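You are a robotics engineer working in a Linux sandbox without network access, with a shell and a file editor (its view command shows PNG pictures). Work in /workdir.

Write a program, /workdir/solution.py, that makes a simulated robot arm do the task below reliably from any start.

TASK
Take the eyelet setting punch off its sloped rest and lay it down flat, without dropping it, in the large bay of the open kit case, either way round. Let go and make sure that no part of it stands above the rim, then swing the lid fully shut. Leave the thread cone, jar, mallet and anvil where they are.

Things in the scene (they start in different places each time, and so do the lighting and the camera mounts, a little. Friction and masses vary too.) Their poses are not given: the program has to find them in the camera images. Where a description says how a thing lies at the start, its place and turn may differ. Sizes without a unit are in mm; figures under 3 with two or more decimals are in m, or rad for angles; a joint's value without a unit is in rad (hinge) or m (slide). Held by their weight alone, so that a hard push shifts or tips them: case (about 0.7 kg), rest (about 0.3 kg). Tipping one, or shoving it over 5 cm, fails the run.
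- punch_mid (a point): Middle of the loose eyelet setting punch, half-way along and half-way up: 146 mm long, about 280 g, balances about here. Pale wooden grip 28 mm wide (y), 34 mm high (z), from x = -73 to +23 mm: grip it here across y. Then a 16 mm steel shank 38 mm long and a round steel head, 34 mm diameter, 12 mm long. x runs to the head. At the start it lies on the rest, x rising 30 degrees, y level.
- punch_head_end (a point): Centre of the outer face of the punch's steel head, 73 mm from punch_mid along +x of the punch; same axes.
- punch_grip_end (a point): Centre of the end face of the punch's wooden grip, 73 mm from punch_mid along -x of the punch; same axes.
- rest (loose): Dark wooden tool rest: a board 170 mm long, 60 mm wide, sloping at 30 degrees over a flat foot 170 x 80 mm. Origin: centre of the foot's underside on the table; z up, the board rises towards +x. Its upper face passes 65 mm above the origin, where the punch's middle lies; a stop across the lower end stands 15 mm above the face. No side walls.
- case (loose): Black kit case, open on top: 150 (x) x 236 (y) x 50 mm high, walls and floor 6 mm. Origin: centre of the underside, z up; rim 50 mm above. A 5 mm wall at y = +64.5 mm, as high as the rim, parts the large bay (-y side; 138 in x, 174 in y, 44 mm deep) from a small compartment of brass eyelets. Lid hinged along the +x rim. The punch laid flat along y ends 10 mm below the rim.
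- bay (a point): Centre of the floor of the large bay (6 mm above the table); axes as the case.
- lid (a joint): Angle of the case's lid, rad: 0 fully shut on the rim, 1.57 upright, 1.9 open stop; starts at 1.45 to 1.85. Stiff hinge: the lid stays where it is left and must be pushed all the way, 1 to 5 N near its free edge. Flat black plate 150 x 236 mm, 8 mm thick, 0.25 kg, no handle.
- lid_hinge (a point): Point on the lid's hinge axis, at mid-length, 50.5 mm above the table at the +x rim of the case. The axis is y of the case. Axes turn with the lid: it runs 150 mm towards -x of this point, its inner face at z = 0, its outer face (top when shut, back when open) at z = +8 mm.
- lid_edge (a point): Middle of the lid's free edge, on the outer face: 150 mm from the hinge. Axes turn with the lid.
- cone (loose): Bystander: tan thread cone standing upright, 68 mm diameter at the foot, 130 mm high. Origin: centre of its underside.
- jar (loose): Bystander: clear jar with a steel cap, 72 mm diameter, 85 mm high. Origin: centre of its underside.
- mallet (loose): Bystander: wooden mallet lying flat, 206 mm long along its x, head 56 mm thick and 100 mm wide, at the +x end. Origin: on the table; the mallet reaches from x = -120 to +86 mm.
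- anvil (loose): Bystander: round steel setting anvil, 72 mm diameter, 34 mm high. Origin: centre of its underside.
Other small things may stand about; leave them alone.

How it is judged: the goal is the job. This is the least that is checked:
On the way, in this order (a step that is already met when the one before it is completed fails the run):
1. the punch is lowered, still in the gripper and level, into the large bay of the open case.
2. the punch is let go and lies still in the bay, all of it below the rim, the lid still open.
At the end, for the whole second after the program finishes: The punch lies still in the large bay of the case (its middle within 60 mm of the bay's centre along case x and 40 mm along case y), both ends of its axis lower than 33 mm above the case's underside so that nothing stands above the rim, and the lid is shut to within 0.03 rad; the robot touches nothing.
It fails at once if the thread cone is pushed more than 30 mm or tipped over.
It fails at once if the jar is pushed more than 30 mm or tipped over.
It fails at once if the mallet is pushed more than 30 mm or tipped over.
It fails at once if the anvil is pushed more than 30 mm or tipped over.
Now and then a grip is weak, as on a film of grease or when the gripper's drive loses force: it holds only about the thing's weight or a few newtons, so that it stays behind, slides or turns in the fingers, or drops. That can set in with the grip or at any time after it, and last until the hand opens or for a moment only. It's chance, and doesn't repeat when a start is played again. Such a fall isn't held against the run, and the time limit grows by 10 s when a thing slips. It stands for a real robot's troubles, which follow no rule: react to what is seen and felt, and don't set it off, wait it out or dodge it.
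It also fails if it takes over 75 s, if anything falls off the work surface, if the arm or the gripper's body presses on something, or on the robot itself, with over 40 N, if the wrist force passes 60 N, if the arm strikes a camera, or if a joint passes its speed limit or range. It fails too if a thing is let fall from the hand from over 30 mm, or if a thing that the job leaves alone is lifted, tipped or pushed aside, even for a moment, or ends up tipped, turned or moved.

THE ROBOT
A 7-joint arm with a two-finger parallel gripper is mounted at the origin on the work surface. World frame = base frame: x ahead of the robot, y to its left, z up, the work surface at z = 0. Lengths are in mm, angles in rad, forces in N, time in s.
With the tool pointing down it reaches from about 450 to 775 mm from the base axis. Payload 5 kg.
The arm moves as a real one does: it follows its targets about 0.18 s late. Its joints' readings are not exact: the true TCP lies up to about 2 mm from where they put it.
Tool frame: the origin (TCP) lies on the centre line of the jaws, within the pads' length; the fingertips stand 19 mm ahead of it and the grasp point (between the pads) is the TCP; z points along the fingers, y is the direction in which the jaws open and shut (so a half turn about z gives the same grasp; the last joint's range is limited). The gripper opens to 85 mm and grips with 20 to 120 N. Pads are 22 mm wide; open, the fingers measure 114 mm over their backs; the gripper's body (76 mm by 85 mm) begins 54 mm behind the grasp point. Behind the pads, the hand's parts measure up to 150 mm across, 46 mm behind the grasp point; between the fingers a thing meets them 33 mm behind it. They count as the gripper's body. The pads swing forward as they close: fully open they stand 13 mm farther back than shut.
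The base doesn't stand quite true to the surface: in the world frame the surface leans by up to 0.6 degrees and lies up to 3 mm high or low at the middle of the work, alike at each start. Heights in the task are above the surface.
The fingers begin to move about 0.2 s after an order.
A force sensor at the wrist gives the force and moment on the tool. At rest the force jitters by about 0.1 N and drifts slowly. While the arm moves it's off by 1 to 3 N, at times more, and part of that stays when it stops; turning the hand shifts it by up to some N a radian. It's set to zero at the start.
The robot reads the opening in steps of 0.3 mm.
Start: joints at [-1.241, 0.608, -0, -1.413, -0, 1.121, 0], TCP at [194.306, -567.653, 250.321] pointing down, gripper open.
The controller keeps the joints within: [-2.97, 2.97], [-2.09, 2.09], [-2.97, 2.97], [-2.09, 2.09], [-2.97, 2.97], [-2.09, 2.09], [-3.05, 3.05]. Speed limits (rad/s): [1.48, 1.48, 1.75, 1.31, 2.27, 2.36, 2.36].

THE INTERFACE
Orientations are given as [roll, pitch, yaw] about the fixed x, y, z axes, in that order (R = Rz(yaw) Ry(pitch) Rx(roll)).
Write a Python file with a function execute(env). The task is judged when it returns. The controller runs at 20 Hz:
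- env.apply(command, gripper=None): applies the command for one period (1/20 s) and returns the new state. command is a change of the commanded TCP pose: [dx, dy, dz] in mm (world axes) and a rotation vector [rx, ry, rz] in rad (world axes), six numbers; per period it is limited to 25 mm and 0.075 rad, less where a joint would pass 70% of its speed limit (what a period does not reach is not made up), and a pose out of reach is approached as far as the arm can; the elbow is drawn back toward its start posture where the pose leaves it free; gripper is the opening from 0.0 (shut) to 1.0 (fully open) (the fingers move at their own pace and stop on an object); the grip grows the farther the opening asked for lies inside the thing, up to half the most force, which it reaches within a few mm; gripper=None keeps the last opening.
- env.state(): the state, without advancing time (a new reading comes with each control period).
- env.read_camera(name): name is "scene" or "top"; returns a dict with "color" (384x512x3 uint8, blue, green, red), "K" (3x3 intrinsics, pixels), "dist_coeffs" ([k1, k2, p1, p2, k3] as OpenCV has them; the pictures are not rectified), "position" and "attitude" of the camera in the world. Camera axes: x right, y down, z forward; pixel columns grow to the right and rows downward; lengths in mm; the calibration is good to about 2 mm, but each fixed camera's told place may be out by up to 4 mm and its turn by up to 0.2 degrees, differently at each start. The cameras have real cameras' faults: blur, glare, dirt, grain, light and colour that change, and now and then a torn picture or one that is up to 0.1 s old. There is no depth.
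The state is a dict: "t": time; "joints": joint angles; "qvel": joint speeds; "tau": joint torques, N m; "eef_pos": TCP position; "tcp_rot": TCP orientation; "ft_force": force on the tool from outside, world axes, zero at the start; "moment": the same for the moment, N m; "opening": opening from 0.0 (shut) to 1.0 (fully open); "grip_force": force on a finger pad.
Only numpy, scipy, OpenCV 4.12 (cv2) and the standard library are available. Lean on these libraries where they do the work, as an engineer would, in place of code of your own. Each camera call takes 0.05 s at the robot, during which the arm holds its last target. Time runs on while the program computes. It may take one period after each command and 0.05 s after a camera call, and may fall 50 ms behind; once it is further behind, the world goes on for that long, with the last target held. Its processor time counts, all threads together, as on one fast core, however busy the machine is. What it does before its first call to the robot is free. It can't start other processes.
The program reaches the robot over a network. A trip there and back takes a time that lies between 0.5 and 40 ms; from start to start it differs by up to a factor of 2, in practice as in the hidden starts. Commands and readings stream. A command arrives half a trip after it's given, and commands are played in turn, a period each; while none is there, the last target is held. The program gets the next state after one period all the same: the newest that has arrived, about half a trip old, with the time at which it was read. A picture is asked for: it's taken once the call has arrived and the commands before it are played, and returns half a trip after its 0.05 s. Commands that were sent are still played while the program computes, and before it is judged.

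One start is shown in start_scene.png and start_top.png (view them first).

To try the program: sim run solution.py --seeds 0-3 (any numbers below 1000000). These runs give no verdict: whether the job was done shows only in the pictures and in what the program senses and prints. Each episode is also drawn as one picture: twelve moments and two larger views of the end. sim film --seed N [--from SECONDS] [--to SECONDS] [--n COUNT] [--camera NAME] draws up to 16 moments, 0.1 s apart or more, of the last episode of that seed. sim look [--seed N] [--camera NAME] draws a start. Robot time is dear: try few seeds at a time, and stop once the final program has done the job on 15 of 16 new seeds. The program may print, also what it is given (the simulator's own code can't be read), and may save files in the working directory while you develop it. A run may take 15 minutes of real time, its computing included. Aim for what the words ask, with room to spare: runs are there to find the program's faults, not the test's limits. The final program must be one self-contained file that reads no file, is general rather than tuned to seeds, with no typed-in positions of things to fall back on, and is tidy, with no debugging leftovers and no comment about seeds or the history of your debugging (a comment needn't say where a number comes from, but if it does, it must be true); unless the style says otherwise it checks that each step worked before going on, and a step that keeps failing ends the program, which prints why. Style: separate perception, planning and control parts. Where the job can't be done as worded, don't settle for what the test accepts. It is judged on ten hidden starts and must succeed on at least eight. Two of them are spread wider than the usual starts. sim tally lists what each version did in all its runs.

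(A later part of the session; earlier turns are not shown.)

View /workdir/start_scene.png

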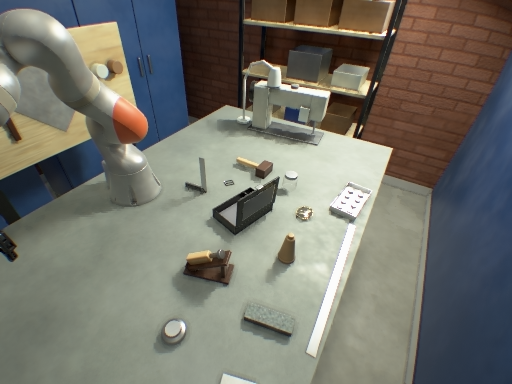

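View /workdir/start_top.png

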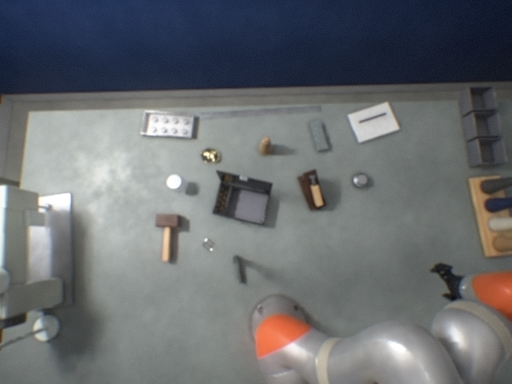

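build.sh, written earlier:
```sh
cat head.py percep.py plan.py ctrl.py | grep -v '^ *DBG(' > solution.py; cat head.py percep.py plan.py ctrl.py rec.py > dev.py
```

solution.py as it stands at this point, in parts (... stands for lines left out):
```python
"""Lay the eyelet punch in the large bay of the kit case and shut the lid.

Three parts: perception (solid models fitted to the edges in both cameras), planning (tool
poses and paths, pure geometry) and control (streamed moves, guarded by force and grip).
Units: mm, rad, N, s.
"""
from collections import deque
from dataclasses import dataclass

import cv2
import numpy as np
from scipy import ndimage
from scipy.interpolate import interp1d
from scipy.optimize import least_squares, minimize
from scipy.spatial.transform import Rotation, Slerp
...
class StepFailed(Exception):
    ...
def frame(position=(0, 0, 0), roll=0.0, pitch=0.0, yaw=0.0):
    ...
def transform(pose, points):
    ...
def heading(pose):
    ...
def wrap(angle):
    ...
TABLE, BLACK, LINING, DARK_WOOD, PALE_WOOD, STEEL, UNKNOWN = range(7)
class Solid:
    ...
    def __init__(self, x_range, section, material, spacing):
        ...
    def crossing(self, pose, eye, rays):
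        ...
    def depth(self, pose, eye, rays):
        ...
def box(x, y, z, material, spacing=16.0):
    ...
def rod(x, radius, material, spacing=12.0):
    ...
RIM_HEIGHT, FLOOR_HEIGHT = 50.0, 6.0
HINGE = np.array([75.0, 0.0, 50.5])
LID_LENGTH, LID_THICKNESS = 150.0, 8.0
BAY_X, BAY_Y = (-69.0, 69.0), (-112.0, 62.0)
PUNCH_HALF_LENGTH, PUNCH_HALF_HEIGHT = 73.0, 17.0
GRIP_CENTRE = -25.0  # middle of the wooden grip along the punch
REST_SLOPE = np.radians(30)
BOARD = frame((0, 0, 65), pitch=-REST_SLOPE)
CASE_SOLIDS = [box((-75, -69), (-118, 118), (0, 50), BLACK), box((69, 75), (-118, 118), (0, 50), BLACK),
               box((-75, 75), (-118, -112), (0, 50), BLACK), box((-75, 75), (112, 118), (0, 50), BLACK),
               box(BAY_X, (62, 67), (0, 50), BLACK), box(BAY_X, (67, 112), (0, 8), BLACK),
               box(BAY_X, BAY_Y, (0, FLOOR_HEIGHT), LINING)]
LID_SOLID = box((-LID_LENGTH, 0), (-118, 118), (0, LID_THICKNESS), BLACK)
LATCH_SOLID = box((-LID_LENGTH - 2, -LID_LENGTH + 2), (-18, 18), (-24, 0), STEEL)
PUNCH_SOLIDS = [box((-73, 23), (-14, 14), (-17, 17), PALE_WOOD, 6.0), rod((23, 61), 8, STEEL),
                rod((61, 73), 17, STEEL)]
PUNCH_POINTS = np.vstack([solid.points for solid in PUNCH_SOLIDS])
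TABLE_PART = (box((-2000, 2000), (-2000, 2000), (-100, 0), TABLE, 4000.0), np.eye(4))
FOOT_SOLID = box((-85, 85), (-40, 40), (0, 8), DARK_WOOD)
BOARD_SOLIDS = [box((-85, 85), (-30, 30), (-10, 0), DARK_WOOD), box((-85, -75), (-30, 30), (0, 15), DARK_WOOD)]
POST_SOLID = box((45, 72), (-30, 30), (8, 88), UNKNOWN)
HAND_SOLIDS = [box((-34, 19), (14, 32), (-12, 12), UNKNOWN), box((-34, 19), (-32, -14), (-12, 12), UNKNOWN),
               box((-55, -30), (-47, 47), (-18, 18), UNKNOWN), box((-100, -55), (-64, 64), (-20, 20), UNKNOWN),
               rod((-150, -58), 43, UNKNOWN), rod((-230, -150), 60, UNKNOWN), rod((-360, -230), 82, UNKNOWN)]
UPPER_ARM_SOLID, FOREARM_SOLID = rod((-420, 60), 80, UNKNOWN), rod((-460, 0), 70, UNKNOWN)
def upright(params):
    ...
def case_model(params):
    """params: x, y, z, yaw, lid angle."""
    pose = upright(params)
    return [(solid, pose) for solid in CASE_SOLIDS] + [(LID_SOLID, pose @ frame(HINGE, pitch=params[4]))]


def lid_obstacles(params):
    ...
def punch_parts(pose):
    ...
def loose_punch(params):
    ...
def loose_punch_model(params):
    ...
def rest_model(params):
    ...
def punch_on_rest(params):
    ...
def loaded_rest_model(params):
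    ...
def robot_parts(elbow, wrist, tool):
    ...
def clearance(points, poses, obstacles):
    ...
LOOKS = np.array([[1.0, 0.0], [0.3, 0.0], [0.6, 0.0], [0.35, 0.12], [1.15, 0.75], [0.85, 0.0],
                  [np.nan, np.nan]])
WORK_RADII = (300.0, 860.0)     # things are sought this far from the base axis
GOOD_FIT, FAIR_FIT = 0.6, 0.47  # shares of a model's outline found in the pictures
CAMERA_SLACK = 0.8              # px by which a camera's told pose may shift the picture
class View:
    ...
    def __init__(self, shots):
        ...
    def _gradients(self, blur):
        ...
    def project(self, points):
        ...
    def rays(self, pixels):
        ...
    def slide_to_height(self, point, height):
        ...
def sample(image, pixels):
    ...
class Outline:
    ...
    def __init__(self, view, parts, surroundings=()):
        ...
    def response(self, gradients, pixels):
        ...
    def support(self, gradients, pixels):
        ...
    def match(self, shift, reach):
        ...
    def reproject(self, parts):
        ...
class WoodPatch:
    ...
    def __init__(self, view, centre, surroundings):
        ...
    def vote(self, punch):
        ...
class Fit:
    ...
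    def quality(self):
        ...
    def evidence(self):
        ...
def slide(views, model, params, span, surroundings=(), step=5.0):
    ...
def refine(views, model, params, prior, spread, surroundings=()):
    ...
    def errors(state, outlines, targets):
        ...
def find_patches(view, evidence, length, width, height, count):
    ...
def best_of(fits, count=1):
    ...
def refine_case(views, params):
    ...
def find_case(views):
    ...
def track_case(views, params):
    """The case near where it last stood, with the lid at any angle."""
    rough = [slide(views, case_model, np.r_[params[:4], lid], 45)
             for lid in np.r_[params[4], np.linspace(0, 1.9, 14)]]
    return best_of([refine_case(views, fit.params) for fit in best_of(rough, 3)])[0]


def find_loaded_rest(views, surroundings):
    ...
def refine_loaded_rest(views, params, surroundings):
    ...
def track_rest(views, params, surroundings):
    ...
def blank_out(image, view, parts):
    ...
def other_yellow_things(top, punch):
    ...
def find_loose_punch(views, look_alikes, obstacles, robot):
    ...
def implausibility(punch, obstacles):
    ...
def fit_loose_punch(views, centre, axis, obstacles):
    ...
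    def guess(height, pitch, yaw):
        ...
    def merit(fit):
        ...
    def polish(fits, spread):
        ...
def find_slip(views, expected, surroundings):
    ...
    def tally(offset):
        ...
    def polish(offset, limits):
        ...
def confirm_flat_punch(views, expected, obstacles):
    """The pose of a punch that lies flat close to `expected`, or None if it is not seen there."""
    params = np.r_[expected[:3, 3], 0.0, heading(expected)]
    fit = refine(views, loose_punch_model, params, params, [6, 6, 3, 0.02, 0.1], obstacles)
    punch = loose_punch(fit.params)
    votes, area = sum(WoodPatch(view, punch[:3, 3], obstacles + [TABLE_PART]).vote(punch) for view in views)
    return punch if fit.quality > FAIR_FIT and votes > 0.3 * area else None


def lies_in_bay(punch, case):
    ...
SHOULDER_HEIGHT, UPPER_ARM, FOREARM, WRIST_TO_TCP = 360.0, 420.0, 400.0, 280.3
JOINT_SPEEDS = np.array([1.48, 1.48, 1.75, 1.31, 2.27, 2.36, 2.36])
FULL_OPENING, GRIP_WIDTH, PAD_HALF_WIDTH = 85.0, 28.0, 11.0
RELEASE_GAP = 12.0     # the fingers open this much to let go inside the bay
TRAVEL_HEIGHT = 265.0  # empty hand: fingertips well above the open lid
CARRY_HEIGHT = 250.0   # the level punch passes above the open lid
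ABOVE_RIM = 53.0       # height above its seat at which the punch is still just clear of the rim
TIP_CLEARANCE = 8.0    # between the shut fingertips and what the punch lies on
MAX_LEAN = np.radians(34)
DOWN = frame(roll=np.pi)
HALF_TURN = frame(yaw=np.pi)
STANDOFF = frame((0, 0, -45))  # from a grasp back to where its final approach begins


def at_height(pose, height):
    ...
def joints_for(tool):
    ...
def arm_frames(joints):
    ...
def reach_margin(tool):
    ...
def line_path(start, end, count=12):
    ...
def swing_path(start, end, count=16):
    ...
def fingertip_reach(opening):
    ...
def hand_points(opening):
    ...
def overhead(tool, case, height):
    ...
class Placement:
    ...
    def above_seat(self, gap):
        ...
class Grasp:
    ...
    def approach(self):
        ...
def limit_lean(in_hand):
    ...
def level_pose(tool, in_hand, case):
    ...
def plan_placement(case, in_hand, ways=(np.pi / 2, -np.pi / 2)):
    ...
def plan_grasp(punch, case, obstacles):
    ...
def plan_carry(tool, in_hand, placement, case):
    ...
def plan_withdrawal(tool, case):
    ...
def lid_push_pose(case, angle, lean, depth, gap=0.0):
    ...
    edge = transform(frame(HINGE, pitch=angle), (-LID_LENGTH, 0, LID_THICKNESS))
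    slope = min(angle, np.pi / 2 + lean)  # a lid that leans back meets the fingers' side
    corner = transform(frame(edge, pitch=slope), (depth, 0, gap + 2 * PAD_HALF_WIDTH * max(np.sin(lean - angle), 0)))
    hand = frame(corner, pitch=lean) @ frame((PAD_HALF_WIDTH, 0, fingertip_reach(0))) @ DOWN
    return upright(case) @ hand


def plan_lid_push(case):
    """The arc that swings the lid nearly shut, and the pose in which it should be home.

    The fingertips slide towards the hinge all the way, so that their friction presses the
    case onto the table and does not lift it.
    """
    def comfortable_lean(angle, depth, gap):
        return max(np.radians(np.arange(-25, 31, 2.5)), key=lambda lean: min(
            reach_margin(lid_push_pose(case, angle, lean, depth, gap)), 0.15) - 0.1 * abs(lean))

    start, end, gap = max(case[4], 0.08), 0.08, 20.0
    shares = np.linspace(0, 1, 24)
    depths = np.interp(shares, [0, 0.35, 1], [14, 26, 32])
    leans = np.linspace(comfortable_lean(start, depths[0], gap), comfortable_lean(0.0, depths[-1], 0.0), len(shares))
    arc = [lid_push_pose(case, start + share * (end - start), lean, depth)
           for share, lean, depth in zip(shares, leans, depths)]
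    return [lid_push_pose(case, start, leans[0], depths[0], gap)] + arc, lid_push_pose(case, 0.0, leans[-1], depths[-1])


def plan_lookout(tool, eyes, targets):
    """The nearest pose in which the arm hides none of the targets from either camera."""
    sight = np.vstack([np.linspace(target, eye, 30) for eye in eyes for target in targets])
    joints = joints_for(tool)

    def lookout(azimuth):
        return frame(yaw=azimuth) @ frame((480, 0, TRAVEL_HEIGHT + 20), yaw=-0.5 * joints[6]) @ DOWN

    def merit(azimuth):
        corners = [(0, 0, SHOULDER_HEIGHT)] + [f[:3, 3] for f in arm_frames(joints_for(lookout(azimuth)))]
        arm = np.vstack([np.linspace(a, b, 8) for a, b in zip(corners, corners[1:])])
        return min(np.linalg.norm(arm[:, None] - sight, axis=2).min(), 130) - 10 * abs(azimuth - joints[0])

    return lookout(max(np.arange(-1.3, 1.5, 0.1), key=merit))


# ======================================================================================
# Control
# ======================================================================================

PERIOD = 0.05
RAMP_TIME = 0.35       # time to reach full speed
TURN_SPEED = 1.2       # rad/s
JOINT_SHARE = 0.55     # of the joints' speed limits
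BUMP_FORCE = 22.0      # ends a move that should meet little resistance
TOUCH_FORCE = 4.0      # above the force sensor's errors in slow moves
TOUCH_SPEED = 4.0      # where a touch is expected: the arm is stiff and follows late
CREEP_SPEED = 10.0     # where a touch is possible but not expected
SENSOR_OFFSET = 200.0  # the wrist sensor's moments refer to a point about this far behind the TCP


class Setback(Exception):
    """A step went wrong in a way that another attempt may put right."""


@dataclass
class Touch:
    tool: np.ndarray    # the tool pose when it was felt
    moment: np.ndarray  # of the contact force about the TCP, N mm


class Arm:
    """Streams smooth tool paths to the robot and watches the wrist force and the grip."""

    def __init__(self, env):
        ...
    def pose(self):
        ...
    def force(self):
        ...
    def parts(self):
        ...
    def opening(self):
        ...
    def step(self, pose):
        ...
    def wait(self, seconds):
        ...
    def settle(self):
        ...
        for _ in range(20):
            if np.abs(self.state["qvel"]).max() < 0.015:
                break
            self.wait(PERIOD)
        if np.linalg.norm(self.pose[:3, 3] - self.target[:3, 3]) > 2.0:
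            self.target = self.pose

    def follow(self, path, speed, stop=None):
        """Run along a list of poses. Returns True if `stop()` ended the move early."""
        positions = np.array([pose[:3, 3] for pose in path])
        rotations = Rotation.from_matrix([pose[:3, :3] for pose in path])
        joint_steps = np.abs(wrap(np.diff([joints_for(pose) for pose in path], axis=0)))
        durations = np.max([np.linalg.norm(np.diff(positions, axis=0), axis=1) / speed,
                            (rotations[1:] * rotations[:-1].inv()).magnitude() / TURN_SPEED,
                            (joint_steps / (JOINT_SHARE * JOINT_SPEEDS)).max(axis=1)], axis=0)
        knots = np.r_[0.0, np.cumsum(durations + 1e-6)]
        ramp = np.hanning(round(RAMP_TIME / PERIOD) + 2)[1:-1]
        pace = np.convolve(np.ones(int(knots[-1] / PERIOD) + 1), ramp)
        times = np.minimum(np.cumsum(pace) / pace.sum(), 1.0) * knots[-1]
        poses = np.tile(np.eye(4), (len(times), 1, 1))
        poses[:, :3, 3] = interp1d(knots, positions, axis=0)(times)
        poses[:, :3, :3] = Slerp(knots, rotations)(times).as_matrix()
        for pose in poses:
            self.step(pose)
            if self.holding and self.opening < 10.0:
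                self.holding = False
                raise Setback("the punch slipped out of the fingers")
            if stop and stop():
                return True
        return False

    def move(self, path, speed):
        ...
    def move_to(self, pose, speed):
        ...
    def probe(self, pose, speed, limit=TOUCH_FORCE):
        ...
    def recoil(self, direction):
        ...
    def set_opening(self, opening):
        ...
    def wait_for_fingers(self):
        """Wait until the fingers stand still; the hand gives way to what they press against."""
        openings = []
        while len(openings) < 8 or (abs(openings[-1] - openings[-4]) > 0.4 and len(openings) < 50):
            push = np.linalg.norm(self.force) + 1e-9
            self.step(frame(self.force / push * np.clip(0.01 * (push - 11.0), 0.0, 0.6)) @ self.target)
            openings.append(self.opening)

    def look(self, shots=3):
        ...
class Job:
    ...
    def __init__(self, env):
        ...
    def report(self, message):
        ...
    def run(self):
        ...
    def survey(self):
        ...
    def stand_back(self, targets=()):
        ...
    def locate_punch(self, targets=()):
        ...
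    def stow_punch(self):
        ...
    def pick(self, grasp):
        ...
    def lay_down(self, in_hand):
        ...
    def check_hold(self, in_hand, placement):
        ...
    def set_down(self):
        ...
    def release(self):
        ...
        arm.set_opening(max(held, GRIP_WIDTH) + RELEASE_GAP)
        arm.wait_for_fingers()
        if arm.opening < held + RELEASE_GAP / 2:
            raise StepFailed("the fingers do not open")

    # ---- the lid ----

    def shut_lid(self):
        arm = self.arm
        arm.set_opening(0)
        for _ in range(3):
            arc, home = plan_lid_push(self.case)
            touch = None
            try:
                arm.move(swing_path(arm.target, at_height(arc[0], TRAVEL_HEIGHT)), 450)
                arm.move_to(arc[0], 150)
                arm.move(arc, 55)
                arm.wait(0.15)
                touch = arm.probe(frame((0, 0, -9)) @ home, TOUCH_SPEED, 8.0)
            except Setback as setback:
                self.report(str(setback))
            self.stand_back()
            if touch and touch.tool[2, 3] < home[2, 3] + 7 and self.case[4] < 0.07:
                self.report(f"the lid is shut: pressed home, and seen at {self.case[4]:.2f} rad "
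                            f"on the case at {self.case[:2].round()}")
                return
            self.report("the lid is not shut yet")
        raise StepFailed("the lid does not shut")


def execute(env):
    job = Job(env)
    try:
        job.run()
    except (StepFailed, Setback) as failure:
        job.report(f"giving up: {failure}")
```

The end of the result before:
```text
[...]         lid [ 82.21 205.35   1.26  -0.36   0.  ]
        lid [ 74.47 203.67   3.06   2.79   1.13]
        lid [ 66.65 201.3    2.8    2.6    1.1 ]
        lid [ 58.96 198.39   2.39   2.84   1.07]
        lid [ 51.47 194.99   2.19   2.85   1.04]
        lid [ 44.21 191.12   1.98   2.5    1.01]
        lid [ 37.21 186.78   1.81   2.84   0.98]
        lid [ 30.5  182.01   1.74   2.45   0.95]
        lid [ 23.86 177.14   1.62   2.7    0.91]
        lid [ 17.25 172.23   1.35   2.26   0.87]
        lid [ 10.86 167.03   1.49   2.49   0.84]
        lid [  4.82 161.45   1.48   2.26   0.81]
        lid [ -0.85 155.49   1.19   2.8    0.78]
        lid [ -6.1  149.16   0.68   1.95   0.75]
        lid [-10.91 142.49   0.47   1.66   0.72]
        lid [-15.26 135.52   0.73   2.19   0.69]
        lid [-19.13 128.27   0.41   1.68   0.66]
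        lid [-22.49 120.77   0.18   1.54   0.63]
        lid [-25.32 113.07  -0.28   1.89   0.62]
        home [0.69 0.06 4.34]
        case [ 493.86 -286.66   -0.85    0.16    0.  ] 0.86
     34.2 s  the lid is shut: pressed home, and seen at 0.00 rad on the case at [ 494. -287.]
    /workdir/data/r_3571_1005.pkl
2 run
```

```bash
cd /workdir; python3 - <<'E'
def rep(s,a,b):
    assert a in s,a
    return s.replace(a,b)
pl=open('plan.py').read()
i=pl.index("def plan_lid_push"); j=pl.index("def plan_lookout")
pl=pl[:i]+'''def comfortable_lean(pose_for, preferred=0.0):
    """The lean nearest to `preferred` for which the tool pose `pose_for(lean)` is well in reach."""
    return max(np.radians(np.arange(-30, 31, 2.5)),
               key=lambda lean: min(reach_margin(pose_for(lean)), 0.25) - 0.1 * abs(lean - preferred))


def plan_lid_flip(case):
    """A stroke, with a run-up, that takes the lid from open to well past upright.

    Here the stiff hinge can outdo the case's hold on the table, so the stroke is meant to be
    brisk, and the wrist's swing supplies much of its speed. The fingers' friction helps too:
    they draw a lid that leans back upwards, and after that press the case onto the table.
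    """
    run_up, swing = 35.0, np.radians(18)
    angles = np.linspace(case[4], FLIPPED_LID, 20)
    depths = 15 + 28 * np.abs(angles - min(case[4], 1.7))
    first = comfortable_lean(lambda lean: lid_push_pose(case, angles[0], lean, depths[0], run_up), -swing / 4)
    leans = first + swing * np.linspace(0.25, 1, len(angles))
    return ([lid_push_pose(case, angles[0], first, depths[0], run_up)]
            + [lid_push_pose(case, *step) for step in zip(angles, leans, depths)])


def plan_lid_closing(case):
    """The arc that swings a flipped lid nearly shut, and the pose in which it should be home."""
    gap, nearly_shut = 18.0, 0.08
    angles = np.linspace(max(case[4], nearly_shut), nearly_shut, 20)
    depths = np.linspace(24, 32, len(angles))
    leans = np.linspace(comfortable_lean(lambda lean: lid_push_pose(case, angles[0], lean, depths[0], gap)),
                        comfortable_lean(lambda lean: lid_push_pose(case, 0.0, lean, depths[-1])), len(angles))
    arc = [lid_push_pose(case, *step) for step in zip(angles, leans, depths)]
    return [lid_push_pose(case, angles[0], leans[0], depths[0], gap)] + arc, lid_push_pose(case, 0.0, leans[-1], depths[-1])


'''+pl[j:]
pl=rep(pl,"    return [lid_push_pose(case, angles[0], leans[0], depths[0], gap)] + arc, lid_push_pose(case, 0.0, leans[-1], depths[-1])","    start = lid_push_pose(case, angles[0], leans[0], depths[0], gap)\n    return [start] + arc, lid_push_pose(case, 0.0, leans[-1], depths[-1])")
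pl=rep(pl,"MAX_LEAN =","FLIPPED_LID = 1.1      # lid angle from which pushing on presses the case down rather than along\nMAX_LEAN =")
open('plan.py','w').write(pl)
c=open('ctrl.py').read()
i=c.index("    def shut_lid"); j=c.index("def execute")
c=c[:i]+'''    def shut_lid(self):
        self.arm.set_opening(0)
        for _ in range(4):
            pressed_home = False
            try:
                if self.case[4] > FLIPPED_LID + 0.25:
                    self.push_lid(plan_lid_flip(self.case), 300)
                else:
                    pressed_home = self.close_lid()
            except Setback as setback:
                self.report(str(setback))
            self.stand_back()
            self.report(f"the lid is seen at {self.case[4]:.2f} rad, the case at {self.case[:2].round()}")
            if pressed_home and self.case[4] < 0.07:
                self.report("the lid is shut")
                return
        raise StepFailed("the lid does not shut")

    def push_lid(self, path, speed):
        arm = self.arm
        arm.move(swing_path(arm.target, at_height(path[0], TRAVEL_HEIGHT)), 450)
        arm.move_to(path[0], 150)
        arm.wait(0.15)
        arm.move(path, speed)
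        arm.wait(0.15)

    def close_lid(self):
        """Push the lid down. Returns whether it came to a hard stop at the height of the rim."""
        arc, home = plan_lid_closing(self.case)
        self.push_lid(arc, 80)
        touch = self.arm.probe(frame((0, 0, -9)) @ home, TOUCH_SPEED, 8.0)
        DBG('home', touch and (touch.tool - home)[:3, 3])
        return touch is not None and touch.tool[2, 3] < home[2, 3] + 7


'''+c[j:]
open('ctrl.py','w').write(c)
p=open('percep.py').read()
p=rep(p,"votes > 0.3 * area","votes > 0.1 * area")
p=rep(p,"frame(HINGE, pitch=params[4]))]","frame(HINGE, pitch=max(params[4], 0)))]")
open('percep.py','w').write(p)
E
sh build.sh; awk 'length>120{print FILENAME":"FNR": "length}' solution.py
cat > tl.py <<'E'
from solution import *
np.set_printoptions(precision=2,suppress=True,linewidth=200)
for c in ([499,188,0,0,1.83],[599,-265,0,.21,1.85],[650,-280,0,-.3,1.85],[400,100,0,.2,1.45],[343,-277,0,.32,1.72],[442,346,0,-.3,1.85],[680,200,0,0,1.85]):
    c=np.array(c,float); P=plan_lid_flip(c); q=np.array([joints_for(p) for p in P]); pos=np.array([p[:3,3] for p in P])
    v=np.linalg.norm(np.diff(pos,axis=0),axis=1)/(np.abs(np.diff(q,axis=0))/(.55*JOINT_SPEEDS)).max(1)
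    c2=c.copy(); c2[4]=1.1; A,H=plan_lid_closing(c2)
    print(c,'margin %.2f %.2f %.2f'%(min(map(reach_margin,P)),reach_margin(at_height(P[0],265)),min(map(reach_margin,A+[H]))),v[:10].round(), np.degrees(np.arcsin((np.linalg.inv(upright(c))@P[0])[0,2])).round())
E
python3 tl.py; sed -i 's/len(buf)%3==0 and len(buf)<70: DBG(.lid.,np.mean(buf\[-3:\],0))/6<len(buf)<26: DBG("lid",buf[-1])/' lidlog.py; cat dev.py lidlog.py > lid.py; sim run lid.py --seeds 106 | grep -v drawn
```

```text
[499.   188.     0.     0.     1.83] margin 0.74 0.88 0.27 [470. 606. 623. 641. 509. 453. 531. 584. 591. 602.] 5.0
[ 599.   -265.      0.      0.21    1.85] margin 0.33 0.20 0.65 [277. 427. 412. 398. 360. 288. 314. 370. 378. 388.] 5.0
[ 650.   -280.      0.     -0.3     1.85] margin 0.32 0.23 0.47 [256. 321. 317. 314. 305. 288. 284. 282. 282. 282.] 20.0
[400.   100.     0.     0.2    1.45] margin 0.27 0.36 0.20 [656. 253. 257. 260. 263. 267. 270. 274. 277. 281.] 5.0
[ 343.   -277.      0.      0.32    1.72] margin 0.30 0.42 0.21 [585. 528. 527. 537. 503. 462. 463. 463. 464. 464.] 5.0
[442.   346.     0.    -0.3    1.85] margin 0.72 0.91 0.40 [650. 731. 759. 776. 756. 612. 650. 639. 635. 632.] 5.0
[680.   200.     0.     0.     1.85] margin 0.33 0.24 0.47 [267. 336. 332. 329. 318. 299. 295. 292. 291. 291.] 20.0
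seed 106: ran (59.98 s, 1.05 s of it while the program computed)
  peaks (forces smoothed over 0.04 s; joint_speed as a share of its limit): {'wrist_N': 16.36, 'joint_speed': 0.53}
  printed:
        survey [498.63 188.3   -1.29  -0.02   1.83] 0.88 [ 492.44 -118.44    0.79    0.25    0.48    2.29    0.01] 0.81
      0.4 s  found the punch at [ 484. -118.], the case at [499. 188.] and its lid at 1.83 rad
        grasp 0.94 False 70 25.00
        grip 26.77 58.08 [-2.46 -0.61 11.88]
        place 1.02 1.57
        held [1.4  0.1  5.   0.03] [167.76 258.93] [-1.13 -2.29  4.12  0.13] [169.99 264.15]
        touch 1.23 -30.89
     20.1 s  the punch touched down +1 mm from the planned height and was let go
        case [498.67 188.29  -1.29  -0.03   1.83] 0.85
        confirm [-0.68  0.38  0.84  0.    0.  ] 0.92 221.74 292.05
     23.1 s  the punch lies in the bay, below the rim
        lid [167.03 198.55  -0.4    0.51   0.  ]
        lid [166.71 198.18  -0.35   0.16   0.  ]
        lid [165.57 197.85  -0.06   0.68   0.  ]
        lid [162.87 197.37   1.2   -0.07   0.  ]
        lid [158.06 196.75   1.17   0.79   0.  ]
        lid [150.79 196.16   0.35  -0.49   0.  ]
        lid [141.42 196.5   -0.24  -0.42   0.  ]
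        lid [130.63 197.67   1.54   5.62   2.  ]
        lid [118.74 198.37   3.2    5.8    1.69]
        lid [105.88 197.55   2.02   4.64   1.41]
        lid [ 92.94 195.22   0.38   4.11   1.46]
        lid [ 80.77 191.79   0.44   4.47   1.4 ]
        lid [ 70.1  187.85   0.76   1.93   1.34]
        lid [ 61.51 184.12   0.6    2.04   1.28]
        lid [ 55.17 181.14  -0.17   3.24   1.25]
        lid [ 50.86 179.04   0.38   3.56   1.25]
        lid [ 48.15 177.74   1.53   3.04   1.28]
        lid [ 46.38 176.88   1.5    3.2    1.26]
        lid [ 45.29 176.41   1.27   3.14   1.25]
        case [440.82 188.29  -0.56  -0.01   0.  ] 0.67
     29.9 s  the lid is seen at 0.00 rad, the case at [441. 188.]
        home None
        case [436.5  190.05  -0.54  -0.02   1.39] 0.68
     41.5 s  the lid is seen at 1.39 rad, the case at [436. 190.]
        case [437.71 189.43  -0.19  -0.02   1.05] 0.72
     47.5 s  the lid is seen at 1.05 rad, the case at [438. 189.]
        home [ 0.4  -0.02 -2.34]
        case [436.92 187.16   0.99  -0.02  -0.01] 0.79
     58.5 s  the lid is seen at -0.01 rad, the case at [437. 187.]
     58.5 s  the lid is shut
    /workdir/data/r_3626_882.pkl
1 run
```

```bash
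cd /workdir; python3 - <<'E'
def rep(s,a,b):
    assert a in s,a
    return s.replace(a,b)
pl=open('plan.py').read()
i=pl.index("def comfortable_lean"); j=pl.index("def plan_lookout")
pl=pl[:i]+'''def plan_lid_push(case):
    """The arc that swings the lid nearly shut, and the pose in which it should be home.

    The fingertips slide towards the hinge all the way, so that their friction presses the
    case onto the table and does not lift it.
    """
    def comfortable_lean(angle, depth, gap):
        return max(np.radians(np.arange(-25, 31, 2.5)), key=lambda lean: min(
            reach_margin(lid_push_pose(case, angle, lean, depth, gap)), 0.15) - 0.1 * abs(lean))

    gap, nearly_shut = 20.0, 0.08
    angles = np.linspace(max(case[4], nearly_shut), nearly_shut, 24)
    depths = np.interp(np.linspace(0, 1, len(angles)), [0, 0.35, 1], [15, 26, 32])
    leans = np.linspace(comfortable_lean(angles[0], depths[0], gap), comfortable_lean(0, depths[-1], 0), len(angles))
    start = lid_push_pose(case, angles[0], leans[0], depths[0], gap)
    arc = [lid_push_pose(case, *step) for step in zip(angles, leans, depths)]
    return [start] + arc, lid_push_pose(case, 0.0, leans[-1], depths[-1])


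@dataclass
class LidTurn:
    """Tool poses that straddle the lid's free edge and turn it about its hinge."""
    entry: np.ndarray
    arc: list
    leaving: np.ndarray
    opening: float


def plan_lid_turn(case):
    """Turn a lid that stands upright or leans back until it leans forward; None if out of reach.

    A plain push on such a lid can slide the case, as the hinge may hold more firmly than the
    table does. With a finger on each face the hand applies a couple instead. Where reach
    demands it, the fingers stand askew to the lid and are opened wider to match.
    """
    depth, best, best_score = 30.0, None, 0.0
    for skew, side, spin in product(np.radians(np.arange(0, 26, 4)), (-44, 44), (-np.pi / 2, np.pi / 2)):
        opening = LID_THICKNESS / np.cos(skew) + depth * np.tan(skew) + 0.5
        on_lid = (frame((-LID_LENGTH, side, LID_THICKNESS), pitch=-skew)
                  @ frame((depth - fingertip_reach(opening), 0, -opening / 2), pitch=np.pi / 2) @ frame(yaw=spin))

        def tool(angle, drawn_out):
            return upright(case) @ frame(HINGE, pitch=angle) @ frame((-drawn_out, 0, 0)) @ on_lid

        entry = tool(case[4], depth + 20)
        if min(reach_margin(entry), reach_margin(at_height(entry, TRAVEL_HEIGHT))) < 0.1:
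            continue
        angles = list(takewhile(lambda angle: min(reach_margin(tool(angle, out)) for out in (0, depth + 15)) > 0.05,
                                np.arange(case[4], 1.24, -0.03)))
        if len(angles) < 3:
            continue
        score = case[4] - angles[-1] - 0.3 * skew - 0.005 * abs(joints_for(entry)[6])
        if score > best_score:
            arc = [tool(angle, 4 * (case[4] - angle)) for angle in angles]  # easing outwards avoids jamming
            best, best_score = LidTurn(entry, arc, tool(angles[-1], depth + 15), opening), score
    return best


'''+pl[j:]
pl=rep(pl,"FLIPPED_LID = 1.1      # lid angle from which pushing on presses the case down rather than along\n","")
open('plan.py','w').write(pl)
c=open('ctrl.py').read()
i=c.index("    def shut_lid"); j=c.index("def execute")
c=c[:i]+'''    def shut_lid(self):
        for _ in range(4):
            turn = plan_lid_turn(self.case) if self.case[4] > 1.5 else None
            pressed_home = False
            try:
                if turn:
                    self.turn_lid(turn)
                else:
                    pressed_home = self.push_lid()
            except Setback as setback:
                self.report(str(setback))
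            self.stand_back()
            self.report(f"the lid is seen at {self.case[4]:.2f} rad, the case at {self.case[:2].round()}")
            if pressed_home and self.case[4] < 0.07:
                self.report("the lid is shut")
                return
        raise StepFailed("the lid does not shut")

    def turn_lid(self, turn):
        arm = self.arm
        wide = turn.opening + 36
        arm.set_opening(wide)
        arm.move(swing_path(arm.target, at_height(turn.entry, TRAVEL_HEIGHT)), 450)
        arm.move_to(turn.entry, 150)
        arm.move_to(turn.arc[0], 70)
        arm.wait(0.1)
        arm.set_opening(turn.opening)
        arm.wait_for_fingers()
        DBG('fork', turn.opening, arm.opening, arm.state['grip_force'], arm.force)
        arm.follow(turn.arc, 40, lambda: np.linalg.norm(arm.force) > 1.5 * BUMP_FORCE, yielding=True)
        arm.wait(0.1)
        arm.set_opening(wide)
        arm.wait_for_fingers()
        arm.move_to(turn.leaving, 120)

    def push_lid(self):
        """Push the lid down. Returns whether it came to a hard stop at the height of the rim."""
        arm = self.arm
        arc, home = plan_lid_push(self.case)
        arm.set_opening(0)
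        arm.move(swing_path(arm.target, at_height(arc[0], TRAVEL_HEIGHT)), 450)
        arm.move_to(arc[0], 150)
        arm.move(arc, 60)
        arm.wait(0.15)
        touch = arm.probe(frame((0, 0, -9)) @ home, TOUCH_SPEED, 8.0)
        DBG('home', touch and (touch.tool - home)[:3, 3])
        return touch is not None and touch.tool[2, 3] < home[2, 3] + 7


'''+c[j:]
c=rep(c,'''    def follow(self, path, speed, stop=None):
        """Run along a list of poses. Returns True if `stop()` ended the move early."""''','''    def give_way(self):
        """A small shift along the wrist force, if that is more than a light touch."""
        push = np.linalg.norm(self.force) + 1e-9
        return frame(self.force / push * np.clip(0.01 * (push - 11.0), 0.0, 0.6))

    def follow(self, path, speed, stop=None, yielding=False):
        """Run along a list of poses. Returns True if `stop()` ended the move early."""''')
c=rep(c,'''        for pose in poses:
            self.step(pose)
            if self.holding''','''        shift = np.eye(4)
        for pose in poses:
            if yielding:
                shift = self.give_way() @ shift
            self.step(shift @ pose)
            if self.holding''')
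c=rep(c,'''            push = np.linalg.norm(self.force) + 1e-9
            self.step(frame(self.force / push * np.clip(0.01 * (push - 11.0), 0.0, 0.6)) @ self.target)
''','''            self.step(self.give_way() @ self.target)
''')
open('ctrl.py','w').write(c)
p=open('percep.py').read()
p=rep(p,"np.r_[params[:4], lid], 45)","np.r_[params[:4], lid], 78, step=6.0)")
open('percep.py','w').write(p)
E
sed -i 's/^from dataclasses import dataclass/&\nfrom itertools import product, takewhile/' head.py
sh build.sh; awk 'length>120{print FILENAME":"FNR": "length}' solution.py
cat > tl.py <<'E'
from solution import *
import time
np.set_printoptions(precision=2,suppress=True,linewidth=200)
for c in ([499,188,0,0,1.83],[599,-265,0,.21,1.85],[650,-280,0,-.3,1.85],[400,100,0,.2,1.6],[400,100,0,.2,1.85],[420,113,0,-.15,1.62],[343,-277,0,.32,1.72],[343,-277,0,-.32,1.72],[442,346,0,-.3,1.85],[680,200,0,0,1.85],[380,210,0,.31,1.57]):
    c=np.array(c,float); t=time.process_time(); T=plan_lid_turn(c)
    if T is None: print(c,None); continue
    e=np.linalg.inv(upright(c))@T.arc[-1]; s=np.linalg.inv(upright(c))@T.arc[0]
    print(c,'open %.1f end %.2f'%(T.opening,c[4]-.03*(len(T.arc)-1)),s[:3,3],s[:3,2],s[:3,1],joints_for(T.arc[-1]),'%.2f'%(time.process_time()-t))
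E
python3 tl.py
cat > lidlog.py <<'E'

_turn=Job.turn_lid
def turn(self,t):
    arm=self.arm; step=arm.step; inv=np.linalg.inv(upright(self.case)); buf=[]
    def logged(p):
        step(p); T=inv@arm.pose
        if T[2,3]<195:
            buf.append(np.r_[T[0,3],T[2,3],(inv[:3,:3]@arm.force)[[0,2]],arm.state['grip_force'],arm.opening])
            if len(buf)%5==0: DBG('lid',np.mean(buf[-5:],0))
    arm.step=logged; _turn(self,t); arm.step=step
Job.turn_lid=turn
Job.stow_punch=lambda s:None
E
cat dev.py lidlog.py > lid.py; sim run lid.py --seeds 106 | grep -v drawn;  sim run lid.py --seeds 0 | grep -v drawn
```

```text
[499.   188.     0.     0.     1.83] open 8.5 end 1.26 [114.24  44.   183.86] [-0.26  0.   -0.97] [ 0.97  0.   -0.26] [ 0.48  0.52  0.   -1.79 -0.26  0.57 -0.89] 0.60
[ 599.   -265.      0.      0.21    1.85] open 12.8 end 1.25 [116.15  44.   182.37] [-0.14 -0.   -0.99] [-0.99  0.    0.14] [-0.45  0.64  0.   -1.64  0.54  0.56  0.49] 0.32
[ 650.   -280.      0.     -0.3     1.85] None
[400.  100.    0.    0.2   1.6] open 8.5 end 1.39 [ 82.81  44.   189.29] [-0.03 -0.   -1.  ] [ 1.    0.   -0.03] [ 0.35  0.35  0.   -2.03 -0.05  0.58 -1.38] 0.15
[400.   100.     0.     0.2    1.85] open 8.5 end 1.40 [116.9   44.   183.04] [-0.28 -0.   -0.96] [ 0.96  0.   -0.28] [ 0.35  0.35  0.   -2.02 -0.04  0.6  -1.39] 0.37
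[420.   113.     0.    -0.15   1.62] open 8.5 end 1.29 [ 85.58  44.   189.11] [-0.05  0.   -1.  ] [ 1.    0.   -0.05] [ 0.39  0.37  0.   -2.03 -0.3   0.52 -0.78] 0.21
[ 343.   -277.      0.      0.32    1.72] open 8.5 end 1.27 [ 99.36 -44.   187.36] [-0.15 -0.   -0.99] [-0.99  0.    0.15] [-0.82  0.44  0.   -1.93  0.44  0.69  0.11] 0.27
[ 343.   -277.      0.     -0.32    1.72] open 8.5 end 1.30 [ 99.36 -44.   187.36] [-0.15  0.   -0.99] [-0.99  0.    0.15] [-0.8   0.38  0.   -2.01  0.25  0.52  0.88] 0.30
[442.   346.     0.    -0.3    1.85] open 8.5 end 1.25 [116.9   44.   183.04] [-0.28  0.   -0.96] [ 0.96  0.   -0.28] [ 0.79  0.65  0.   -1.58 -0.4   0.8  -0.22] 0.51
[680.   200.     0.     0.     1.85] open 22.6 end 1.34 [114.43 -44.   179.55] [ 0.14  0.   -0.99] [0.99 0.   0.14] [ 0.27  0.73  0.   -1.57 -0.67  0.27 -0.7 ] 0.07
[380.   210.     0.     0.31   1.57] open 8.5 end 1.33 [ 78.64  44.   189.46] [ 0. -0. -1.] [1. 0. 0.] [ 0.62  0.37  0.   -2.02 -0.14  0.53 -1.15] 0.16
seed 106: ran (25.67 s, 0.62 s of it while the program computed)
  peaks (forces smoothed over 0.04 s; joint_speed as a share of its limit): {'wrist_N': 20.8, 'joint_speed': 0.46}
  printed:
        survey [498.63 188.3   -1.29  -0.02   1.83] 0.88 [ 492.44 -118.44    0.79    0.25    0.48    2.29    0.01] 0.81
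      0.4 s  found the punch at [ 484. -118.], the case at [499. 188.] and its lid at 1.83 rad
        lid [115.62 188.87   0.09   0.2    0.    44.44]
        lid [114.4  184.34  -0.22   0.36   0.    43.75]
        lid [114.31 183.87  -0.22  -0.09   0.24  19.71]
        fork 8.50 8.57 0.29 [-0.95 -0.86  0.38]
        lid [114.24 183.84  -0.84   0.43   0.28   8.57]
        lid [113.5  183.99   1.04  -1.01   0.56   8.57]
        lid [107.7  185.57   1.08  -2.49   5.99   8.57]
        lid [ 98.45 187.76   0.3   -2.44   6.91   8.57]
        lid [ 88.61 189.33   0.48  -2.32   7.2    8.57]
        lid [ 78.64 190.21   0.58  -2.31   7.46   8.57]
        lid [ 68.64 190.38  -0.13  -2.39   7.71   8.57]
        lid [ 58.67 189.83   1.16  -2.13   7.96   8.57]
        lid [ 48.77 188.57   0.76  -2.26   8.23   8.57]
        lid [ 39.72 186.87  -0.1   -2.22   8.06   8.57]
        lid [ 35.82 186.11   0.8   -2.35   7.74   8.57]
        lid [ 35.45 186.12   0.19   0.35   0.    26.77]
        lid [ 35.42 186.13   0.14   0.29   0.    44.44]
        lid [ 35.05 187.16   0.1   -0.32   0.    44.44]
        case [490.85 188.12  -0.63   0.01   1.3 ] 0.73
     11.7 s  the lid is seen at 1.30 rad, the case at [491. 188.]
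        home [ 0.38 -0.   -1.  ]
        case [492.05 187.13   0.12  -0.     0.  ] 0.93
     24.2 s  the lid is seen at 0.00 rad, the case at [492. 187.]
     24.2 s  the lid is shut
    /workdir/data/r_3626_882.pkl
1 run
seed 0: ran (23.57 s, 0.78 s of it while the program computed)
  peaks (forces smoothed over 0.04 s; joint_speed as a share of its limit): {'wrist_N': 16.56, 'joint_speed': 0.54}
  printed:
        survey [ 522.96 -263.46   -0.34   -0.34    1.79] 0.75 [547.21 189.09   0.39   0.08   0.53   5.01  -0.01] 0.60
      0.4 s  found the punch at [539. 193.], the case at [ 523. -263.] and its lid at 1.79 rad
        lid [109.9  190.43   0.14  -0.53   0.    44.44]
        lid [108.86 185.86   0.7   -0.39   0.    43.75]
        lid [108.77 185.39   0.71  -0.71   0.08  19.71]
        fork 8.50 8.57 0.61 [ 1.53 -0.71 -1.04]
        lid [108.81 185.33   1.62  -0.98   0.62   8.57]
        lid [108.02 185.41   2.27  -2.27   1.69   8.57]
        lid [102.31 186.77   1.65  -3.05   5.15   8.57]
        lid [ 93.07 188.61   1.41  -2.47   5.32   8.57]
        lid [ 83.18 189.8    1.87  -2.06   4.84   8.57]
        lid [ 73.19 190.28   1.99  -2.07   4.49   8.57]
        lid [ 63.19 190.05   1.36  -2.03   4.47   8.57]
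        lid [ 53.25 189.1    1.4   -2.23   4.77   8.57]
        lid [ 43.43 187.47   1.76  -2.21   5.19   8.57]
        lid [ 35.95 185.88   1.3   -2.19   5.58   8.57]
        lid [ 34.08 185.54   1.    -1.34   3.25  11.41]
        lid [ 33.95 185.57   0.77   0.02   0.    38.29]
        lid [ 33.92 185.59   0.82  -0.08   0.    44.44]
        lid [ 32.56 189.48   0.72  -0.53   0.    44.44]
        case [ 517.65 -262.      0.25   -0.34    1.28] 0.64
     10.6 s  the lid is seen at 1.28 rad, the case at [ 518. -262.]
        home [ 0.5  -0.21  1.94]
        case [ 517.88 -262.47    0.18   -0.34    0.01] 0.87
     22.1 s  the lid is seen at 0.01 rad, the case at [ 518. -262.]
     22.1 s  the lid is shut
    /workdir/data/r_3447_856.pkl
1 run
```

```bash
cd /workdir; sed -i 's/np.arange(0, 26, 4)), (-44, 44)/np.arange(0, 37, 4)), (-44, 44)/' plan.py; sh build.sh; python3 tl.py | sed -n '3p;10p'; sim run solution.py --seeds 106 | grep -v drawn; sim run solution.py --seeds 200-203 | grep -v drawn
```

```text
[ 650.   -280.      0.     -0.3     1.85] open 25.5 end 1.40 [113.97 -44.   178.45] [ 0.21 -0.   -0.98] [-0.98  0.   -0.21] [-0.5   0.77  0.   -1.5   0.51  0.26  0.92] 0.16
[680.   200.     0.     0.     1.85] open 28.7 end 1.25 [113.51  44.   177.13] [ 0.28  0.   -0.96] [0.96 0.   0.28] [ 0.46  0.77  0.   -1.65 -1.88  0.36  0.63] 0.19
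seed 106: ran (47.08 s, 0.72 s of it while the program computed)
  peaks (forces smoothed over 0.04 s; joint_speed as a share of its limit): {'wrist_N': 22.25, 'joint_speed': 0.55}
  printed:
      0.4 s  found the punch at [ 484. -118.], the case at [499. 188.] and its lid at 1.83 rad
     19.9 s  the punch touched down +1 mm from the planned height and was let go
     23.0 s  the punch lies in the bay, below the rim
     33.1 s  the lid is seen at 1.30 rad, the case at [491. 188.]
     45.6 s  the lid is seen at 0.00 rad, the case at [492. 187.]
     45.6 s  the lid is shut
1 run
seed 200: ran (35.97 s, 0.77 s of it while the program computed)
  peaks (forces smoothed over 0.04 s; joint_speed as a share of its limit): {'wrist_N': 16.38, 'joint_speed': 0.53}
  printed:
      0.4 s  found the punch at [565. 261.], the case at [ 453. -110.] and its lid at 1.47 rad
     20.0 s  the punch touched down +5 mm from the planned height and was let go
     23.0 s  the punch lies in the bay, below the rim
     34.6 s  the lid is seen at -0.02 rad, the case at [ 454. -112.]
     34.6 s  the lid is shut
seed 201: ran (46.18 s, 1.04 s of it while the program computed)
  peaks (forces smoothed over 0.04 s; joint_speed as a share of its limit): {'wrist_N': 14.55, 'joint_speed': 0.54}
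  printed:
      0.4 s  found the punch at [488. 270.], the case at [ 551. -279.] and its lid at 1.52 rad
     20.9 s  the punch touched down +5 mm from the planned height and was let go
     24.1 s  the punch lies in the bay, below the rim
     33.6 s  the lid is seen at 1.28 rad, the case at [ 549. -279.]
     44.8 s  the lid is seen at 0.02 rad, the case at [ 549. -279.]
     44.8 s  the lid is shut
seed 202: stopped at 85.00 s: out of time (85.0 s, 2.23 s of it while the program computed)
  peaks (forces smoothed over 0.04 s; joint_speed as a share of its limit): {'wrist_N': 16.3, 'joint_speed': 0.55}
  printed:
      0.4 s  found the punch at [496. 241.], the case at [ 390. -197.] and its lid at 1.66 rad
     11.5 s  the punch has moved in the fingers; aiming anew
     16.5 s  the punch's head met the rim; shifting it
     19.1 s  the punch's head met the rim; shifting it
     21.6 s  the punch's head met the rim; shifting it
     23.9 s  the punch's grip met the rim; shifting it
     24.7 s  the punch keeps meeting the rim; looking for the punch
     38.9 s  the punch has moved in the fingers; aiming anew
     43.3 s  the punch's head met the rim; shifting it
     46.1 s  the punch's head met the rim; shifting it
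     48.6 s  the punch's grip met the rim; shifting it
     51.5 s  the punch's head met the rim; shifting it
     52.3 s  the punch keeps meeting the rim; looking for the punch
     70.2 s  the punch has moved in the fingers; aiming anew
     74.7 s  the punch's head met the rim; shifting it
     77.7 s  the punch's head met the rim; shifting it
     80.6 s  the punch's head met the rim; shifting it
     83.4 s  the punch's grip met the rim; shifting it
     84.2 s  the punch keeps meeting the rim; looking for the punch
seed 203: ran (46.18 s, 0.96 s of it while the program computed)
  peaks (forces smoothed over 0.04 s; joint_speed as a share of its limit): {'wrist_N': 18.78, 'joint_speed': 0.54}
  printed:
      0.4 s  found the punch at [527. 209.], the case at [ 549. -120.] and its lid at 1.74 rad
     20.0 s  the punch touched down +5 mm from the planned height and was let go
     23.5 s  the punch lies in the bay, below the rim
     33.5 s  the lid is seen at 1.27 rad, the case at [ 549. -123.]
     44.8 s  the lid is seen at -0.00 rad, the case at [ 547. -121.]
     44.8 s  the lid is shut
4 run
```

```bash
cd /workdir; ls -t pics | head -5; sim film --seed 202 --from 6 --to 17 --n 12;  sim film --seed 202 --from 11 --to 40 --n 12 --camera top; cp $(ls pics/film_*_202.png) pics/f202.png
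```

View /workdir/pics/f202.png

```text
film_48_203.png
film_48_202.png
film_48_201.png
film_48_200.png
film_44_106.png
picture: /workdir/pics/part_4_202.png
picture: /workdir/pics/part_5_202.png
```

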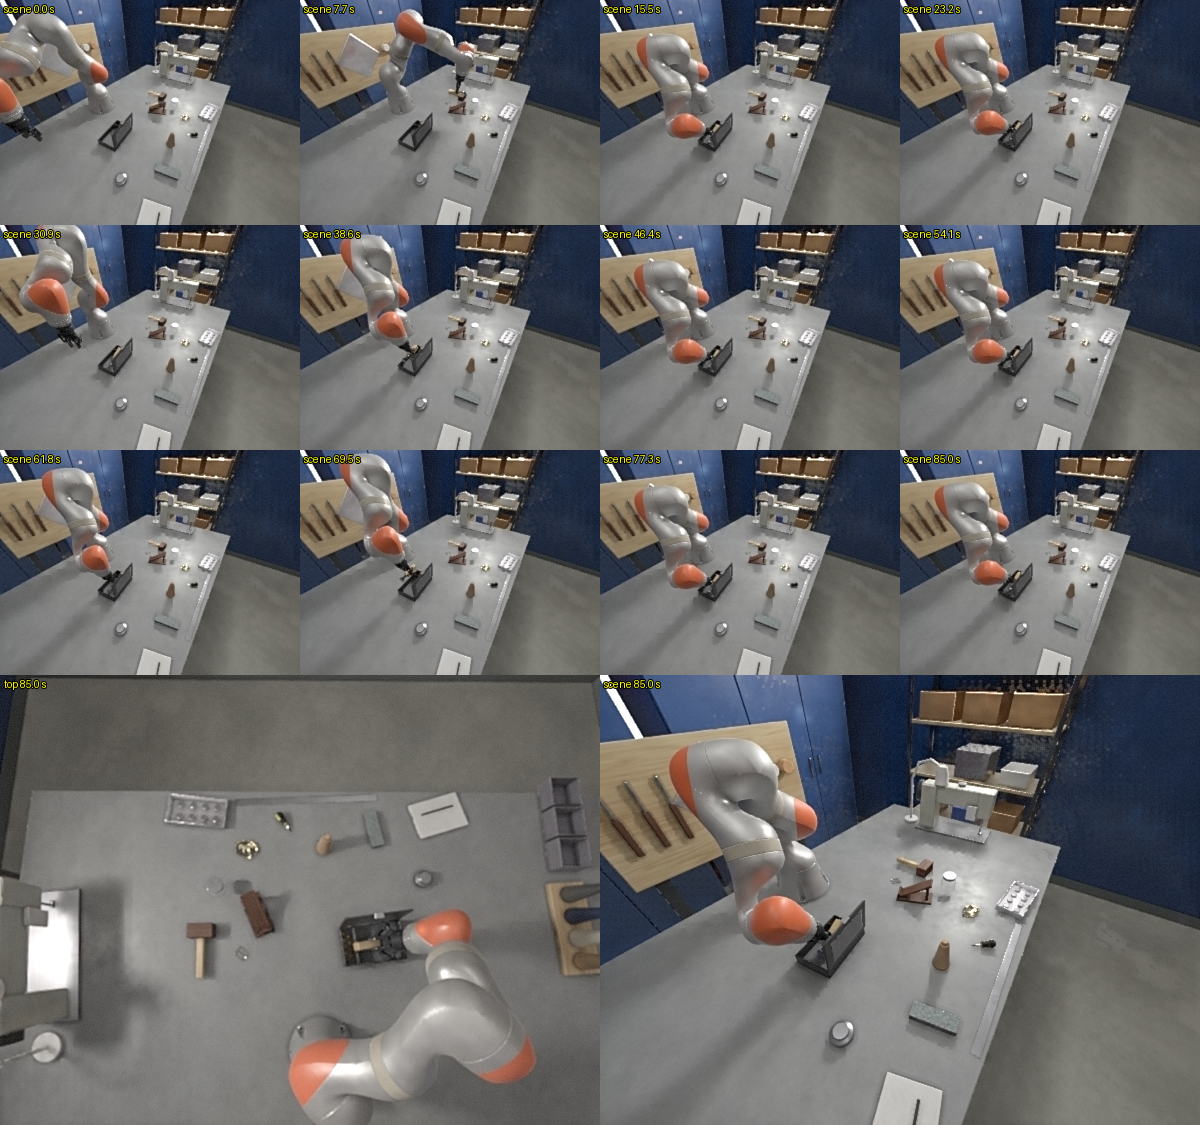

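```bash
cd /workdir; cat > once.py <<'E'

def _stop(self): raise StepFailed('stop')
Job.set_down=_stop
Job.shut_lid=lambda s:None
E
cat dev.py once.py > one.py; sim run one.py --seeds 202 | grep -v drawn
```

View /workdir/pics/part_5_202.png

```text
seed 202: ran (26.72 s, 1.02 s of it while the program computed)
  peaks (forces smoothed over 0.04 s; joint_speed as a share of its limit): {'wrist_N': 16.77, 'joint_speed': 0.55}
  printed:
        survey [ 389.96 -197.24   -1.82    0.13    1.66] 0.82 [502.92 242.63  -1.07   0.4    1.61   1.15   0.  ] 0.73
      0.4 s  found the punch at [496. 241.], the case at [ 390. -197.] and its lid at 1.66 rad
        grasp 0.98 False 70 15.00
        grip 26.77 58.81 [-2.71 -1.14  9.19]
        place 1.01 -1.57
        held [-3.73 -2.64  4.64 -0.05] [ 90.76 226.99] [-2.25 -2.62 20.87 -0.38] [116.64 175.68]
     11.9 s  the punch has moved in the fingers; aiming anew
        held [ 0.58 -2.71 -4.83  0.02] [172.77 276.13] [-0.46 -2.12 -4.86  0.03] [173.22 281.21]
        touch 47.90 -310.09
     17.1 s  the punch's head met the rim; shifting it
        touch 47.89 -227.40
     19.7 s  the punch's head met the rim; shifting it
        touch 47.89 -165.06
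     22.3 s  the punch's head met the rim; shifting it
        touch 50.32 364.34
     24.6 s  the punch's grip met the rim; shifting it
     25.4 s  the punch keeps meeting the rim; looking for the punch
     25.4 s  giving up: stop
    /workdir/data/r_3542_1072.pkl
1 run
```

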